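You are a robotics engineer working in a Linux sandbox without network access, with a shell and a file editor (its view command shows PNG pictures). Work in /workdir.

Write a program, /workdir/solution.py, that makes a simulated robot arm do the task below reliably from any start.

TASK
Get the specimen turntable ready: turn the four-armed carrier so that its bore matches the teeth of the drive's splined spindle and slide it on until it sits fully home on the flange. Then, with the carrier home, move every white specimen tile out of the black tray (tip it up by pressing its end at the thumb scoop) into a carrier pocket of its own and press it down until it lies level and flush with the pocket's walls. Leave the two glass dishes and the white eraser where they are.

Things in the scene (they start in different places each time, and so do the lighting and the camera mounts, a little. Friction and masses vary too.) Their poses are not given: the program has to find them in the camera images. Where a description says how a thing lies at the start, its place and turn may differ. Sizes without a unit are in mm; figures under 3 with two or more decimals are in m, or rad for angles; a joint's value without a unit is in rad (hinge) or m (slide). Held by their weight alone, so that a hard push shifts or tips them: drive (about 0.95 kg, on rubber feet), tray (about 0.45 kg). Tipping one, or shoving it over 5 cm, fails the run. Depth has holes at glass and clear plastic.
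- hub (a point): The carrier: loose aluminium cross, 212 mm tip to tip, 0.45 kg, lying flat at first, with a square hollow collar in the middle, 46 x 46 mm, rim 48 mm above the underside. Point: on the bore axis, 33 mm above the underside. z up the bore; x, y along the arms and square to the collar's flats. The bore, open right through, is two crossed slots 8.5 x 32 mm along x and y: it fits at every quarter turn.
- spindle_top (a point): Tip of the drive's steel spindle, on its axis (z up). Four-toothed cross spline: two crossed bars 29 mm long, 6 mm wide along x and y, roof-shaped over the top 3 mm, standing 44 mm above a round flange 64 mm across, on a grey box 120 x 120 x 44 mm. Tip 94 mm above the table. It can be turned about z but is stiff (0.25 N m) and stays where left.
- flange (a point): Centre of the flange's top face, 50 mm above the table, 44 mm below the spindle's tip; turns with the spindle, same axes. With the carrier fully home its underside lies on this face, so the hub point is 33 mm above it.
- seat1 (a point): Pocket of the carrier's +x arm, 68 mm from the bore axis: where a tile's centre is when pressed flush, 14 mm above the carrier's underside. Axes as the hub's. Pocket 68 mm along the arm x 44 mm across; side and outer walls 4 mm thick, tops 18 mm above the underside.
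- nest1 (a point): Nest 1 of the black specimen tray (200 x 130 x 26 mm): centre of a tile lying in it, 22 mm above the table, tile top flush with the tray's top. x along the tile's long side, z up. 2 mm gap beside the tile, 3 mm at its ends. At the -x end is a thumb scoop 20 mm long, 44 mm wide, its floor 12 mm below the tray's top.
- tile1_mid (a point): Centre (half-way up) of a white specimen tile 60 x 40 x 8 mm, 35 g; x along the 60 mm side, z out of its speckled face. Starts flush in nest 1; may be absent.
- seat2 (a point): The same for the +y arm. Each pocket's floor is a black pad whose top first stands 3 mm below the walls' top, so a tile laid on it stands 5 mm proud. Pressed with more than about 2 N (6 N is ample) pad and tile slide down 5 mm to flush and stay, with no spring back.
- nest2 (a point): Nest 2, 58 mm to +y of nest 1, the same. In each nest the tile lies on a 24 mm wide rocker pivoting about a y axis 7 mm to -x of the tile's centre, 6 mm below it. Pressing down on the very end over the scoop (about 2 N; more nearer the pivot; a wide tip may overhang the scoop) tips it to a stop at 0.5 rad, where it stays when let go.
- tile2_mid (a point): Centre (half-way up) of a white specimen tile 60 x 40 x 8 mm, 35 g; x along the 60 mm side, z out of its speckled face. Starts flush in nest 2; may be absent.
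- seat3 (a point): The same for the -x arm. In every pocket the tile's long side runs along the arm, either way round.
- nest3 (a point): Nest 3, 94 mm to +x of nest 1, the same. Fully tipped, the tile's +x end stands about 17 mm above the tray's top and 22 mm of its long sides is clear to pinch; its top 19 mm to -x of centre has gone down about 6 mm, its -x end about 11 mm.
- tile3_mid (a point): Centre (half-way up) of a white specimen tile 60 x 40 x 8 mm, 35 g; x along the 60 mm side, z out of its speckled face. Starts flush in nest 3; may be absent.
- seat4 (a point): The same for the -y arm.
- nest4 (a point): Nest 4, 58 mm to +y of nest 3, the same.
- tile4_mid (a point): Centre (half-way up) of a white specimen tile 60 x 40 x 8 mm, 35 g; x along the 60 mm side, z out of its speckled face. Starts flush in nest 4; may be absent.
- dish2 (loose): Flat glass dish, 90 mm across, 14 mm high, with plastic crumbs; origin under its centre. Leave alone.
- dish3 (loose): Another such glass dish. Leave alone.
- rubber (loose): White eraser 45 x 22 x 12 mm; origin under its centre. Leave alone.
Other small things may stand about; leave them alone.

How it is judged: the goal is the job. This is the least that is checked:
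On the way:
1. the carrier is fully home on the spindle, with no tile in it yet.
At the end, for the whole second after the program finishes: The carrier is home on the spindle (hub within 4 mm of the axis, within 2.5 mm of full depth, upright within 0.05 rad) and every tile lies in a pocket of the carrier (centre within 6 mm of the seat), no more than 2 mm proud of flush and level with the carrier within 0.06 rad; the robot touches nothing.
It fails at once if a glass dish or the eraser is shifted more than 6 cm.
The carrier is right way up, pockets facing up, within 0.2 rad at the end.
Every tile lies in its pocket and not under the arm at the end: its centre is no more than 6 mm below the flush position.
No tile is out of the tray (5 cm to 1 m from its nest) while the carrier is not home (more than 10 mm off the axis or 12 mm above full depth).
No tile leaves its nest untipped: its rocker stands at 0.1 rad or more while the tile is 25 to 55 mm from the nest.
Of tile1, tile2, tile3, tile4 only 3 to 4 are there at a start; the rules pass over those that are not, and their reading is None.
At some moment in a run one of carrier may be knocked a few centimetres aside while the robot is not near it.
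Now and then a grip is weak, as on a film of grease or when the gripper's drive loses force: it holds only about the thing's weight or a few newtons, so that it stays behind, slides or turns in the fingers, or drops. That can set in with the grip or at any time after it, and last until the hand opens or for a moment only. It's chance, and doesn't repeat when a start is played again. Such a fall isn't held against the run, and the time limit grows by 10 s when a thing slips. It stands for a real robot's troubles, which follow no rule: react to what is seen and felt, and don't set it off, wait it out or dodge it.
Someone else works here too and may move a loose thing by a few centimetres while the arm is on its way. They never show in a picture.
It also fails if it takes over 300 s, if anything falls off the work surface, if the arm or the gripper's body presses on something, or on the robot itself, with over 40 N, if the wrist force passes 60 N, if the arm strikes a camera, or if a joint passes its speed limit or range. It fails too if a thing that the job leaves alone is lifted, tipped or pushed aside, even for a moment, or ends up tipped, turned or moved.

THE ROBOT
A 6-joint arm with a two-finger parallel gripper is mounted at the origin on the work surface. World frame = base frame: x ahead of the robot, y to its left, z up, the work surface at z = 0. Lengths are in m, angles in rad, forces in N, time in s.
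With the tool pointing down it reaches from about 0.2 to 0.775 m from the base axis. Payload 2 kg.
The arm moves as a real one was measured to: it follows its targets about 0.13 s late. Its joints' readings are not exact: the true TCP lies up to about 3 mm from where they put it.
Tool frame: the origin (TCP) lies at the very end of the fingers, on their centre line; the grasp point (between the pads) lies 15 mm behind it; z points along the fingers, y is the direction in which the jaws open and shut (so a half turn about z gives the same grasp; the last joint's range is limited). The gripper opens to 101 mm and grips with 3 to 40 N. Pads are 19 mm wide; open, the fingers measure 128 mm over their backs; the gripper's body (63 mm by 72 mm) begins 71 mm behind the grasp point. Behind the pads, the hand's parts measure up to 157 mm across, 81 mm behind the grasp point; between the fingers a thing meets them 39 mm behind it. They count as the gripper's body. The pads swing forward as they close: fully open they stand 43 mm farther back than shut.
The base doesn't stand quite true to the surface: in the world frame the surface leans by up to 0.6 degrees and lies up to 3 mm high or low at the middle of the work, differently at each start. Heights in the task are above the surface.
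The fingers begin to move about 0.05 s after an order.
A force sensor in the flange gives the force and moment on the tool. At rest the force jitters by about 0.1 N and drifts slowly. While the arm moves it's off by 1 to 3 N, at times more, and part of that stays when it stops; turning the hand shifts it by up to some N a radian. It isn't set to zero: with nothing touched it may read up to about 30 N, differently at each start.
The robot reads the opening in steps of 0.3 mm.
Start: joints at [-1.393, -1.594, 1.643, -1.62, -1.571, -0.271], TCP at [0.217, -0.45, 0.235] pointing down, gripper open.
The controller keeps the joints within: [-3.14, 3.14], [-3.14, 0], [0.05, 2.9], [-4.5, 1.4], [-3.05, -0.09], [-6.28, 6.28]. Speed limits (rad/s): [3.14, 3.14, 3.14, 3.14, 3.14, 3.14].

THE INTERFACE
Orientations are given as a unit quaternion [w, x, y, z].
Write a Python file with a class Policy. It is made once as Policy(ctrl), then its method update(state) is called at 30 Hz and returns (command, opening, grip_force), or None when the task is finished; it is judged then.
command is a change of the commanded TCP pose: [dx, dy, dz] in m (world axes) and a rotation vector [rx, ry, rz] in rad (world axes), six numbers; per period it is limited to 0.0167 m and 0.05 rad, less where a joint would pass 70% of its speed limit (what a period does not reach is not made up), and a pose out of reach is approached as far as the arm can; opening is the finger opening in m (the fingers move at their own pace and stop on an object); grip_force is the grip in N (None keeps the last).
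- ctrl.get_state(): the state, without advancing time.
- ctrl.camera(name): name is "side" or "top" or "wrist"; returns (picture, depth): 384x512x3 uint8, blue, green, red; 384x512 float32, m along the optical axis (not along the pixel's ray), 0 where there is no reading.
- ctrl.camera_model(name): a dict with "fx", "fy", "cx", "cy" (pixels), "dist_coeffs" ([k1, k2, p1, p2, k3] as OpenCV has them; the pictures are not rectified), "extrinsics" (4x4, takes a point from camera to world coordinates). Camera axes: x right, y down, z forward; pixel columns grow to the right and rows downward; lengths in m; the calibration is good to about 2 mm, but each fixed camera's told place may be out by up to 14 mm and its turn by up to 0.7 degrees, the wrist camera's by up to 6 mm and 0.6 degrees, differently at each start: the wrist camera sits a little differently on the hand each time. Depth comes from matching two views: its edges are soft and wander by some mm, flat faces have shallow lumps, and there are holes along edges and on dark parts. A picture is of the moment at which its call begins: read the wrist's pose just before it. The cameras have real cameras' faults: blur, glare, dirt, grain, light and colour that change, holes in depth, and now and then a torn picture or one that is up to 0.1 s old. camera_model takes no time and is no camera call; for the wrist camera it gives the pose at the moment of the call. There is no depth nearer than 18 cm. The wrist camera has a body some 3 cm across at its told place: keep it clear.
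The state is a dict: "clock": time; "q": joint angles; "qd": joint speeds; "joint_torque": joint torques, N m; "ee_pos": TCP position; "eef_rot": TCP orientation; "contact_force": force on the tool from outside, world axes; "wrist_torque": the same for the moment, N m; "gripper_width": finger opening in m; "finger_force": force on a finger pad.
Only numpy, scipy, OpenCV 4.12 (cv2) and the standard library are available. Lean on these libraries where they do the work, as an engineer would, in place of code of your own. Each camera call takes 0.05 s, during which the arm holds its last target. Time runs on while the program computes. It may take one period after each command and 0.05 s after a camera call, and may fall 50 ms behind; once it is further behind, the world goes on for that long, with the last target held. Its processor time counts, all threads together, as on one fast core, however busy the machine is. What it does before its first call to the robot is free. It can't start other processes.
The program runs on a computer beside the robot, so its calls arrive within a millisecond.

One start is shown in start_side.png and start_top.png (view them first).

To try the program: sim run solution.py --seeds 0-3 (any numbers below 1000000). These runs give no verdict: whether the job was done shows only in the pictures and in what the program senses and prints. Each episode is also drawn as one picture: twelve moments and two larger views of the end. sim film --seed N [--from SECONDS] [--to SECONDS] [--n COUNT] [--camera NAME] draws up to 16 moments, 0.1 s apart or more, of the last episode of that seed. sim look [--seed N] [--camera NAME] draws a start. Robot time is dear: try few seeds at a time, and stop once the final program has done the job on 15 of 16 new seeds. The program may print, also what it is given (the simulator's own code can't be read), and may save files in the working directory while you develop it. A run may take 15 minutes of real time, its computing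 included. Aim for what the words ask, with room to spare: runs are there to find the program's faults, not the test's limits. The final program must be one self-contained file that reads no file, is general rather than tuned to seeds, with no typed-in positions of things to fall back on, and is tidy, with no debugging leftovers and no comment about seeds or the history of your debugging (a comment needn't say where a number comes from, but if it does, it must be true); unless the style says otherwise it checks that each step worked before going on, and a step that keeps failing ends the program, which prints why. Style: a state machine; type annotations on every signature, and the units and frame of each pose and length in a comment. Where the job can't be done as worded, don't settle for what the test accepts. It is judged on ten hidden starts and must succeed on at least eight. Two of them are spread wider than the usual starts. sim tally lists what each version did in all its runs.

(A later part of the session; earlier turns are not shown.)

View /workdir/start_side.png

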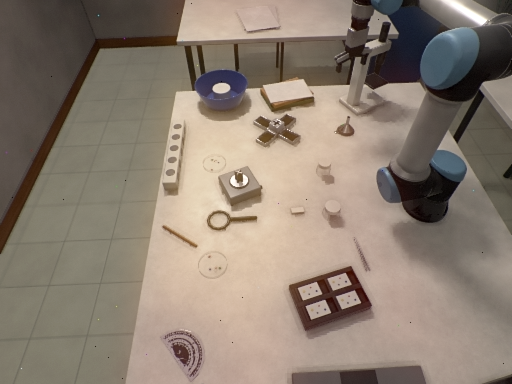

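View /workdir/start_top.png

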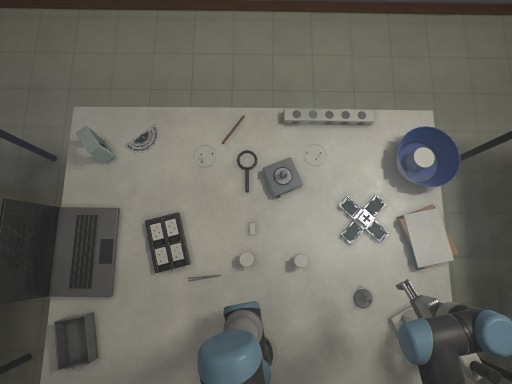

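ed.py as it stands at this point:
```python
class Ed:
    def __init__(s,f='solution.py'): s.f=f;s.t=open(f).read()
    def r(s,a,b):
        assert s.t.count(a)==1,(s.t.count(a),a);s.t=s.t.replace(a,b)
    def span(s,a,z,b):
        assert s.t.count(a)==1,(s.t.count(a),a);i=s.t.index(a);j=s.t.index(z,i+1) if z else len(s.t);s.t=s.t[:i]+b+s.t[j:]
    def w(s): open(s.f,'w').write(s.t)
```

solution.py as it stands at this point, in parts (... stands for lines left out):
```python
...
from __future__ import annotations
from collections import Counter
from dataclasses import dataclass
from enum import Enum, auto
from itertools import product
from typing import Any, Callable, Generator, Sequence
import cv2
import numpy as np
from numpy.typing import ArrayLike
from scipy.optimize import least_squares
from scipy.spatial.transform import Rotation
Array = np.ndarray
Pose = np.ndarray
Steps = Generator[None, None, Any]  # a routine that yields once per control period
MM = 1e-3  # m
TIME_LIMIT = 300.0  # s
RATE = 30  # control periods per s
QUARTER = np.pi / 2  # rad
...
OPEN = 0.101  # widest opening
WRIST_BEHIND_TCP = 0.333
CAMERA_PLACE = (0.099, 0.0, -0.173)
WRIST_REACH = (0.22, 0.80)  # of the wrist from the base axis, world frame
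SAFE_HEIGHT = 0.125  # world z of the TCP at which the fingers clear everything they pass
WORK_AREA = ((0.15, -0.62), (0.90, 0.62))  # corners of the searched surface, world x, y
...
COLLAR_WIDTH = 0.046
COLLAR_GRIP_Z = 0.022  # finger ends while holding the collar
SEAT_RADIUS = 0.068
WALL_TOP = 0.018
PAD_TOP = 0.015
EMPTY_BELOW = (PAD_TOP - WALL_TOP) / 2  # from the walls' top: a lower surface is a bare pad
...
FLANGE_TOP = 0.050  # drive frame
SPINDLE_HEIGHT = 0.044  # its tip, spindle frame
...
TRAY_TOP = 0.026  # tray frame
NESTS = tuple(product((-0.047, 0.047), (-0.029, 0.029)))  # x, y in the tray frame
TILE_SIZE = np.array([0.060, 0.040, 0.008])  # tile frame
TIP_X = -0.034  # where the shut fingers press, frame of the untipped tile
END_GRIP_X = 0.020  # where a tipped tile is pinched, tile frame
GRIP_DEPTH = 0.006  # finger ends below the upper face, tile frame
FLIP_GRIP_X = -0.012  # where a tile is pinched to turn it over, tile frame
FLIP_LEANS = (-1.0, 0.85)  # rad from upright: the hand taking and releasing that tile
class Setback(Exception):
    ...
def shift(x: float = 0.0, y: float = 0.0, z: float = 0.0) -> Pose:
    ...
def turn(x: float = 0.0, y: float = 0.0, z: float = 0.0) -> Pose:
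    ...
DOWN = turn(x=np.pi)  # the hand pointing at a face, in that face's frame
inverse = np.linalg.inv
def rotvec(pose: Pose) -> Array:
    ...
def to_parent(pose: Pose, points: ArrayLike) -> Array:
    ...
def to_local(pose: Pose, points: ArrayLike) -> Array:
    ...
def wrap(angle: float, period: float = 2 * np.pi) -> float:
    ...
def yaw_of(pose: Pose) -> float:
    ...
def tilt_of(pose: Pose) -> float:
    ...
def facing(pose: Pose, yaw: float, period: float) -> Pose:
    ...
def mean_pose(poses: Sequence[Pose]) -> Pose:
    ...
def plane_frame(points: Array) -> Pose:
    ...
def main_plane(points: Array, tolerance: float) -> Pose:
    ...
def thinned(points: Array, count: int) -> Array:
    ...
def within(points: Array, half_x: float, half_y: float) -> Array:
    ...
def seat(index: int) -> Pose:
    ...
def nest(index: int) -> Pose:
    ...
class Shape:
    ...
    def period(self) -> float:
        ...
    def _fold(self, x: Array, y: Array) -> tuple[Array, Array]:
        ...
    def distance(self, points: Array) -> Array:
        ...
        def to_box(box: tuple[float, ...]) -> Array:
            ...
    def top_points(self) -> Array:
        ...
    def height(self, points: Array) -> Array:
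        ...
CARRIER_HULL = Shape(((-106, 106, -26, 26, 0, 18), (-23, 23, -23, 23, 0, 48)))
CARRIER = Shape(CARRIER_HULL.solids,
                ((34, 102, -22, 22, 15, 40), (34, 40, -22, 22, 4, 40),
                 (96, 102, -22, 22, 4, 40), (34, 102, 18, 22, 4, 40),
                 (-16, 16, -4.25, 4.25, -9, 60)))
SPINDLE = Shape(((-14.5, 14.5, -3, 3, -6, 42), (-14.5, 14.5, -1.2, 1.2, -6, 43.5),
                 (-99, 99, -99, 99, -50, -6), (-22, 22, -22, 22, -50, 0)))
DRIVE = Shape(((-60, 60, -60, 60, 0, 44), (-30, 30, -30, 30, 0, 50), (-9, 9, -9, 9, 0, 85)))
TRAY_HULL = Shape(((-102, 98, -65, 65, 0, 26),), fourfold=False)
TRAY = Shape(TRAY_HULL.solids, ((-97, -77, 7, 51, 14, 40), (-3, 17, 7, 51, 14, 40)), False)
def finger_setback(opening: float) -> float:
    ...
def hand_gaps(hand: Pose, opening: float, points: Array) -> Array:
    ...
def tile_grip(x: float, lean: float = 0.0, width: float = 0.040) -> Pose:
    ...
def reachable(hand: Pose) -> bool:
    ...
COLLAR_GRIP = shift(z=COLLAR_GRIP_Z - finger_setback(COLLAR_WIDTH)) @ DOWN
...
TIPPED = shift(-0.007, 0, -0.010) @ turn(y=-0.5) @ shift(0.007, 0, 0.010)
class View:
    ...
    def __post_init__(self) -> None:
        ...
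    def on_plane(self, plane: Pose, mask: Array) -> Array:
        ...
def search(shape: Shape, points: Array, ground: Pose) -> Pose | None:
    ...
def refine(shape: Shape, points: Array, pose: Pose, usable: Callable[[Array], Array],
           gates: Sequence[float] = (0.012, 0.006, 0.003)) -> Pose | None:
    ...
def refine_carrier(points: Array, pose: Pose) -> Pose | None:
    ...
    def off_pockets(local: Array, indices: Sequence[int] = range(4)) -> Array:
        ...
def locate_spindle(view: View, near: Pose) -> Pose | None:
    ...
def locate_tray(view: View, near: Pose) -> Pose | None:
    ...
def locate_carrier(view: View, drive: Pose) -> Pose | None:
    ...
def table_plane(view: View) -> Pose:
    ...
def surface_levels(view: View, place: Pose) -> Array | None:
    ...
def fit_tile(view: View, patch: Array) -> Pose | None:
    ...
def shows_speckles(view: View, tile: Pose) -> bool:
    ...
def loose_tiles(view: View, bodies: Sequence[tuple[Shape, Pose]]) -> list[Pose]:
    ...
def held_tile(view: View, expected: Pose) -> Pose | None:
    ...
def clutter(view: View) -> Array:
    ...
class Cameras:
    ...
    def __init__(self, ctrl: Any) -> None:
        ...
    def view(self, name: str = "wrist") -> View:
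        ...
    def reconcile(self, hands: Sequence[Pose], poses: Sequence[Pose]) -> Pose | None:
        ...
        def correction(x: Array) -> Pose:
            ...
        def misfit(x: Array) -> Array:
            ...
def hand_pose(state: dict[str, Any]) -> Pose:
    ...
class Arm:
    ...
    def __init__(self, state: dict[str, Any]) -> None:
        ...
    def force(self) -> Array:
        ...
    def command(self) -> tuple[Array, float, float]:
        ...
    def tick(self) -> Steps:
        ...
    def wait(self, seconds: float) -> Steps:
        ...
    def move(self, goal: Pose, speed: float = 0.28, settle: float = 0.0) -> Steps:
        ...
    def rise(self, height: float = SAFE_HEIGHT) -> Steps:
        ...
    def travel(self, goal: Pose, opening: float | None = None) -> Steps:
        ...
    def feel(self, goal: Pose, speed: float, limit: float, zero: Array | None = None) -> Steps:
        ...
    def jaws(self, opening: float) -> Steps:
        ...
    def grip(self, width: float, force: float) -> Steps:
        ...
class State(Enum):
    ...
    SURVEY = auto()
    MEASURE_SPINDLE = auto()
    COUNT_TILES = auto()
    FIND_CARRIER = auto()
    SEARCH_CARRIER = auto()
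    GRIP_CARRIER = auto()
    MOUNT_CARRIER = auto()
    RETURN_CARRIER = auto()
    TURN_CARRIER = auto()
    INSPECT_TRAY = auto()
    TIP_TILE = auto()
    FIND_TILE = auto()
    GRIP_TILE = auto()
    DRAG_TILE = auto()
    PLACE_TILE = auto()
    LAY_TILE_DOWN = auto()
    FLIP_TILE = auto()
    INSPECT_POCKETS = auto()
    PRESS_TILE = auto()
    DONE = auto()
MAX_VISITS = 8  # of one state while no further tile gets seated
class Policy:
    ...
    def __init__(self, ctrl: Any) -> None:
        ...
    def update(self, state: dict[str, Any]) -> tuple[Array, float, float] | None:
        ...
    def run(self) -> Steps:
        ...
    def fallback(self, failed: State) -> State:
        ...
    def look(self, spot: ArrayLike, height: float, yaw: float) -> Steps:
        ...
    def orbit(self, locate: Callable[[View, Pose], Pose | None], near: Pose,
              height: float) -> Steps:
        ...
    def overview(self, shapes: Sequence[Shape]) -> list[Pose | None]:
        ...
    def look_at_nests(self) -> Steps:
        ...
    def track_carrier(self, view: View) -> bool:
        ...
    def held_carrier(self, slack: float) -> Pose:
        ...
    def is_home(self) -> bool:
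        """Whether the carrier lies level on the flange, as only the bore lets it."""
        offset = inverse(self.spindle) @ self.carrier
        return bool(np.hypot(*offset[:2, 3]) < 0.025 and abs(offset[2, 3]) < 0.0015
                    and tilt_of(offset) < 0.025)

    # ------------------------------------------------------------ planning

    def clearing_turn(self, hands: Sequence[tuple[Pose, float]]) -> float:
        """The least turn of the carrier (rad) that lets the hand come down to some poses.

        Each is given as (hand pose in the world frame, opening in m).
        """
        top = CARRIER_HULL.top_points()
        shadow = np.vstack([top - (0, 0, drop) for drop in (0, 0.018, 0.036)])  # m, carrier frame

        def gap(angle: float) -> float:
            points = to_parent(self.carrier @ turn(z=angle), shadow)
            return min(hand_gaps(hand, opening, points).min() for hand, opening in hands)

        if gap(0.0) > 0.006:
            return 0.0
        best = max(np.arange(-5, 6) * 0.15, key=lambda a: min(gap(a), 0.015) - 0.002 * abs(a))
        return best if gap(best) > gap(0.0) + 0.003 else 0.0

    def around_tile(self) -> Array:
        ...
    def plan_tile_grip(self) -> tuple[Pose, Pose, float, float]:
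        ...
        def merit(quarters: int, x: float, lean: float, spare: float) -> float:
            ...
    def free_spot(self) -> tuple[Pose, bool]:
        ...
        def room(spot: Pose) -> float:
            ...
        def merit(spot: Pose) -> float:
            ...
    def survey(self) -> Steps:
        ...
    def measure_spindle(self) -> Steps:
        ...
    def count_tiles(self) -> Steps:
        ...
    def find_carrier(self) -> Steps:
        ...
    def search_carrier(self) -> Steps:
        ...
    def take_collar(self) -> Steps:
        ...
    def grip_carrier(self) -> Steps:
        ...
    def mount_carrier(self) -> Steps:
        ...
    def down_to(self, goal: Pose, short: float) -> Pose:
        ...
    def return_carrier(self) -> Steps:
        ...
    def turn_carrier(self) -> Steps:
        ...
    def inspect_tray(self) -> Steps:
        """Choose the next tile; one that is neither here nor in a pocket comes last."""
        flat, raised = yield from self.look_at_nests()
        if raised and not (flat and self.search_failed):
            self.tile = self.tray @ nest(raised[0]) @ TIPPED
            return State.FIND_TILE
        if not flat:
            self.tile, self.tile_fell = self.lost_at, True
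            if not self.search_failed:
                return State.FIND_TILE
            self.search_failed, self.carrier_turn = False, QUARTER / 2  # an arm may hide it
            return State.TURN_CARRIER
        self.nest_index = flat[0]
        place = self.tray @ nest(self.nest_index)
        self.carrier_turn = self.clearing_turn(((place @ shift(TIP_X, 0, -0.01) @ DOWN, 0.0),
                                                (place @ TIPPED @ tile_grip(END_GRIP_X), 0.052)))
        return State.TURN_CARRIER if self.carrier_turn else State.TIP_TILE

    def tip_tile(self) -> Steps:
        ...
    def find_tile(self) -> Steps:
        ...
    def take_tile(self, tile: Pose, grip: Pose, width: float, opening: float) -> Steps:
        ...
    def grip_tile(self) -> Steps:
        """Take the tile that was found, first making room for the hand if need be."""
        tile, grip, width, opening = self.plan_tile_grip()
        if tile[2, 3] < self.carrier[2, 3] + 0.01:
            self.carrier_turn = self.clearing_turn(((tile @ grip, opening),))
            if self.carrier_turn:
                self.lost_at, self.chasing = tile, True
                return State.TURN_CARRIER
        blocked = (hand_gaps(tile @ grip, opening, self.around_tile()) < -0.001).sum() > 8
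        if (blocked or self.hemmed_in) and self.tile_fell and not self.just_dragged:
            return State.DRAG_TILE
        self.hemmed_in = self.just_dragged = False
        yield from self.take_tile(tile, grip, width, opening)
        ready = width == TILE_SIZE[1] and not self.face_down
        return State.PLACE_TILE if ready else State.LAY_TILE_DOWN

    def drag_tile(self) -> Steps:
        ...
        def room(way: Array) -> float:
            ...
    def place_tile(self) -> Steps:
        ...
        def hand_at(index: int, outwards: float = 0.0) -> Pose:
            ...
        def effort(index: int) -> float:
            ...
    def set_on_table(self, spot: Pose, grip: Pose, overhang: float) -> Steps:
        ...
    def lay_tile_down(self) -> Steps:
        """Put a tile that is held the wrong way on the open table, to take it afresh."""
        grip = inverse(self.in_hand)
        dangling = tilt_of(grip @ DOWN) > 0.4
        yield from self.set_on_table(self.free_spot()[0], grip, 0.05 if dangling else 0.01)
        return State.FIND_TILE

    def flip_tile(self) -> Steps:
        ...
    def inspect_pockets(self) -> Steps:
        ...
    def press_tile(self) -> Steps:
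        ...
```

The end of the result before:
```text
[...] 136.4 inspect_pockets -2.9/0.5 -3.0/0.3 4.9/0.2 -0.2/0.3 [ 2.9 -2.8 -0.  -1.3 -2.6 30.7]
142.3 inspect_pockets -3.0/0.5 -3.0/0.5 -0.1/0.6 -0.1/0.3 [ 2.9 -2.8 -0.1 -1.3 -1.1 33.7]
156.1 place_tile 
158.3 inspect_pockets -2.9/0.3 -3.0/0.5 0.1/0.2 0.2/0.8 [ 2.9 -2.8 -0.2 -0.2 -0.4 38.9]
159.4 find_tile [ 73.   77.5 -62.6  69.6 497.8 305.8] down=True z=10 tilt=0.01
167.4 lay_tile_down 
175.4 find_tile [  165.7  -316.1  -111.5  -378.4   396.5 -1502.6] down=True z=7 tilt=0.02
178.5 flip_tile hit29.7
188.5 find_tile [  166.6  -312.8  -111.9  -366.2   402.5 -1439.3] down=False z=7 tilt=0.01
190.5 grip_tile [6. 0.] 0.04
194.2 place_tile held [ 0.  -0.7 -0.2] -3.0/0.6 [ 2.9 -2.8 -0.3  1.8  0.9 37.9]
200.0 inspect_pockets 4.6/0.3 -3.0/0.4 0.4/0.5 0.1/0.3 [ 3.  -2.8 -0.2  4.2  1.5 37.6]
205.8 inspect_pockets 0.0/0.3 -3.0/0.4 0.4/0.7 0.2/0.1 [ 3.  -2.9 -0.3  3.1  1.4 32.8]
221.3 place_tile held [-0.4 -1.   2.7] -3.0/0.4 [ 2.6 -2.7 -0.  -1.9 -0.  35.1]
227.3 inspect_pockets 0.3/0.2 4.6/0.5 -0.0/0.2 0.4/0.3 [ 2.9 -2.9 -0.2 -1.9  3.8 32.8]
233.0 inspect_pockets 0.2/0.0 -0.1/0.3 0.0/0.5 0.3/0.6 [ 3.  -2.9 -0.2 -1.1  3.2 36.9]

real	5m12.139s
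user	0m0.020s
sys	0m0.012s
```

```bash
cd /workdir; python3 - <<'E'
from ed import Ed
e=Ed()
e.r('''            self.carrier_turn = self.clearing_turn(((tile @ grip, opening),))
''','''            self.carrier_turn = self.clearing_turn(self.tile, ((tile @ grip, opening),))
''')
e.span("        self.carrier_turn = self.clearing_turn(((place","        return State.TURN_CARRIER if self.carrier_turn",'''        self.carrier_turn = self.clearing_turn(
            place @ TIPPED, ((place @ shift(TIP_X, 0, -0.01) @ DOWN, 0.0),
                             (place @ TIPPED @ tile_grip(END_GRIP_X), 0.052)))
''')
e.span("    def clearing_turn","        top = CARRIER_HULL",'''    def clearing_turn(self, tile: Pose, hands: Sequence[tuple[Pose, float]]) -> float:
        """The least turn of the carrier (rad) that frees the way up for a tile and the hand.

        `hands` holds (hand pose, opening in m); all poses are in the world frame.
        """
''')
e.r('''            return min(hand_gaps(hand, opening, points).min() for hand, opening in hands)
''','''            plan = to_local(shift(*tile[:3, 3]) @ turn(z=yaw_of(tile)), points)[:, :2]
            return min((abs(plan) - TILE_SIZE[:2] / 2).max(axis=1).min(),
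                       *(hand_gaps(hand, opening, points).min() for hand, opening in hands))
''')
e.r('''        yield from self.set_on_table(self.free_spot()[0], grip, 0.05 if dangling else 0.01)
''','''        crosswise = self.arm.held_width == TILE_SIZE[0]
        spot = self.free_spot()[0] @ turn(z=QUARTER * crosswise)
        if not dangling:
            spot = facing(spot, yaw_of(self.arm.target), np.pi)
        yield from self.set_on_table(spot, grip, 0.05 if dangling else 0.012)
''')
e.w()
E
cat > inj2.py <<'E'

_D=Policy;_h=held_tile;N=[0]
def held_tile(v,e):
    N[0]+=1
    return None if N[0]==1 else _h(v,e)
class Policy(_D):
    k=0;m=0
    def mount_carrier(s):
        s.m+=1;t=s.spindle;s.spindle=t@(shift(.009,.008) if s.m==1 else shift(.003,.001))
        try: return (yield from super().mount_carrier())
        finally: s.spindle=t
    def grip_tile(s):
        s.k+=1
        if s.k==2: s.hemmed_in=True
        if s.k==3:
            yield from s.take_tile(facing(s.tile,yaw_of(s.free_spot()[0])+np.pi,np.pi),tile_grip(.02,1.0),TILE_SIZE[1],.052)
            s.in_hand=inverse(tile_grip(.02));return State.PLACE_TILE
        return (yield from super().grip_tile())
E
cat solution.py hooks.py inj2.py > dev3.py; mv d/t_* old; time sim run dev3.py --seeds 9-10; head -n 36 d/t_* | cut -c1-130
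```

```text
seed 9: ran (238.52 s, 3.12 s of it while the program computed)
  peaks (forces smoothed over 0.04 s; joint_speed as a share of its limit): {'wrist_N': 10.25, 'joint_speed': 0.57}; upsets: ['carrier was moved 22 mm at 18.0 s', 'carrier knocked at 53.1 s']
  printed:
    id 35355233
    46.3 s, MOUNT_CARRIER: the bore does not go over the teeth.
    105.0 s, PLACE_TILE: the tile has turned in the fingers.
    130.7 s, PLACE_TILE: the tile has turned in the fingers.
    Done: the carrier is home and 4 tiles lie flush.
seed 10: ran (211.94 s, 2.76 s of it while the program computed)
  peaks (forces smoothed over 0.04 s; joint_speed as a share of its limit): {'wrist_N': 12.57, 'joint_speed': 0.5}; upsets: ['carrier knocked at 58.9 s']
  printed:
    id 35359530
    46.0 s, MOUNT_CARRIER: the bore does not go over the teeth.
    104.8 s, PLACE_TILE: the tile has turned in the fingers.
    130.1 s, PLACE_TILE: the tile has turned in the fingers.
    Done: the carrier is home and 3 tiles lie flush.
seed 9 drawn, picture: /workdir/pics/film_22_9.png
seed 10 drawn, picture: /workdir/pics/film_22_10.png
2 run
==> d/t_35355233.txt <==
0.0 survey 
0.1 measure_spindle hit10.6 [546.   24.4  50.7   0.6   2.9 626.4] corr [-1.  -4.2  1.4  2.4 -8.5  0. ]
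11.2 count_tiles 0.0/0.4 0.1/0.0 0.2/0.2 0.1/0.2 [ 524.5 -304.5    1.7   -1.9    3.2  -41.5]
15.9 find_carrier corr [-1.  -4.3  1.4  2.1 -7.4  0. ] [132.9 271.8 -51.1   2.5   0.5 -80.2]
23.2 grip_carrier 
27.9 mount_carrier hit7.5 hit7.5 hit7.5 hit7.5 hit7.5 hit7.6 hit7.6 hit7.6 hit7.6
46.3 return_carrier hit3.2
51.5 measure_spindle hit12.1 [ 546.    24.4   50.8    2.5    2.2 2202.5] corr [-0.9 -4.2  1.3  2.4 -8.1 -0.8]
61.8 find_carrier corr [-0.9 -4.3  1.3  2.3 -7.9 -0.8] [ 265.3 -100.5  -50.9    0.2   -2.5  -86.2]
68.4 grip_carrier 
72.7 mount_carrier hit6.5 hit4.8 hit3.0
84.1 find_carrier corr [-0.9 -4.3  1.3  2.2 -7.8 -0.7] [ 3.3 -0.7 -0.2 -0.9  0.1  0.5]
90.1 inspect_tray 0.1/0.6 0.1/0.1 0.1/0.2 0.1/0.1
92.1 tip_tile hit1.1
96.4 find_tile [  1.3   1.3  -0.5 -18.6  19.6   5.2] down=False z=30 tilt=0.48
98.5 grip_tile [20.  0.] 0.04
102.2 place_tile 
105.0 lay_tile_down 
111.9 find_tile [ -45.2  705.2    1.3 -155.   486.5 -634.1] down=False z=8 tilt=0.01
113.8 grip_tile [ 17.1 600. ] None
113.8 drag_tile hit3.4
119.3 find_tile [ -39.3  681.7   -2.1 -167.1  483.2 -660.6] down=False z=8 tilt=0.00
121.4 grip_tile [20.  0.] 0.04
127.9 place_tile held None
130.7 lay_tile_down 
138.7 find_tile [ -44.2  704.3    0.7 -160.3  490.7 -637.3] down=False z=8 tilt=0.01
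140.6 grip_tile [6. 0.] 0.04
144.4 place_tile held [  0.2  -1.9 -80.6] -3.0/0.3 [ 3.1 -1.  -0.2 -0.4  0.2 -0.7]
150.0 inspect_pockets -3.0/0.6 -2.8/0.5 -3.0/0.2 5.1/0.0 [ 3.2 -0.8 -0.2 -0.7  1.8 -0.4]
151.8 press_tile hit1.2
155.7 inspect_pockets -3.0/0.4 -2.8/0.3 -3.0/0.3 0.2/0.1 [ 2.7 -0.8 -0.2 -0.3  1.8 -5.5]
157.5 inspect_tray -15.9/18.4 0.1/0.1 0.2/0.3 0.1/0.4
162.0 tip_tile hit0.3
166.5 find_tile [  2.    1.6  -1.3 -20.9   4.2   6.8] down=False z=30 tilt=0.49
168.6 grip_tile [20.  0.] 0.04
172.3 place_tile held [-0.6  0.3 -0.6] -3.0/0.3 hit0.4 [ 1.9 -0.4 -0.2  0.1  0.7 -6.7]

==> d/t_35359530.txt <==
0.0 survey 
0.1 measure_spindle hit13.7 [ 591.3  -64.8   52.9    7.1   -2.1 1333.3] corr [ 3.4  2.4 -1.7 -4.3 -0.7  0. ]
10.6 count_tiles -12.5/25.1 0.1/0.2 0.2/0.1 0.1/0.1 [508.3 317.2   4.5   9.1   5.7 -85.2]
16.2 find_carrier corr [ 3.4  2.4 -1.7 -4.4 -1.   0. ] [-251.2   63.3  -49.3    0.2    2.9  193.2]
23.4 grip_carrier 
27.7 mount_carrier hit7.4 hit7.4 hit7.4 hit7.4 hit7.4 hit7.4 hit7.4 hit7.4 hit7.4
46.0 return_carrier hit2.2
51.2 measure_spindle hit11.9 [ 591.2  -64.7   52.8    4.6   -8.5 2908.2] corr [ 3.3  2.4 -1.7 -4.1 -0.5 -0.8]
61.5 find_carrier corr [ 3.5  2.4 -1.7 -4.3 -0.9 -0.8] [ 52.  197.2 -49.6   3.   -0.3 190.6]
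68.0 grip_carrier 
72.2 mount_carrier hit4.5 hit6.5 hit2.7
83.5 find_carrier corr [ 3.5  2.3 -1.7 -4.3 -0.9 -0.6] [ 0.8  0.5 -0.   0.1 -0.3  1.1]
89.6 inspect_tray -12.8/21.3 0.1/0.9 0.2/0.2 0.1/0.2
91.8 tip_tile 
96.3 find_tile [  1.2   2.1  -1.   18.2  34.4 -21.9] down=False z=33 tilt=0.46
98.3 grip_tile [20.  0.] 0.04
102.0 place_tile 
104.8 lay_tile_down 
111.8 find_tile [  -21.5  -662.4    -6.6  -356.9   411.2 -1333.4] down=False z=11 tilt=0.01
113.7 grip_tile [ 17.1 600. ] None
113.7 drag_tile hit3.4
119.1 find_tile [  -26.2  -686.9    -3.7  -350.    403.  -1357.5] down=False z=11 tilt=0.00
121.2 grip_tile [20.  0.] 0.04
127.7 place_tile held None
130.1 lay_tile_down hit11.4
137.4 find_tile [  -21.6  -663.8    -6.5  -370.7   409.2 -1379.1] down=False z=11 tilt=0.01
139.2 grip_tile [6. 0.] 0.04
143.0 place_tile held [-0.9 -0.7 -4.8] -3.1/0.1 [ 0.4  0.2 -0.2  1.3 -0.3 -0.1]
148.5 inspect_pockets -2.9/0.3 -3.0/0.5 -2.8/1.0 4.9/0.3 [ 0.8  0.3 -0.1 -0.6 -1.3  2.1]
150.2 press_tile hit0.8
154.3 inspect_pockets -2.8/0.3 -3.1/0.8 -2.9/0.1 -0.0/0.3 [ 0.8  0.4 -0.1  0.5 -0.4 -6.4]
156.2 inspect_tray -12.2/21.7 -14.9/20.1 0.1/0.0 0.1/0.2
161.4 tip_tile hit0.9
165.7 find_tile [ 1.   0.2 -0.3 10.5 34.3  7.4] down=False z=32 tilt=0.46
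167.7 grip_tile [20.  0.] 0.04
171.4 place_tile held [ -0.7  -1.  -29.5] -3.0/0.4 [ 0.9  1.4 -0.  -2.5 -1.6 -9.2]

real	5m54.975s
user	0m0.029s
sys	0m0.004s
```

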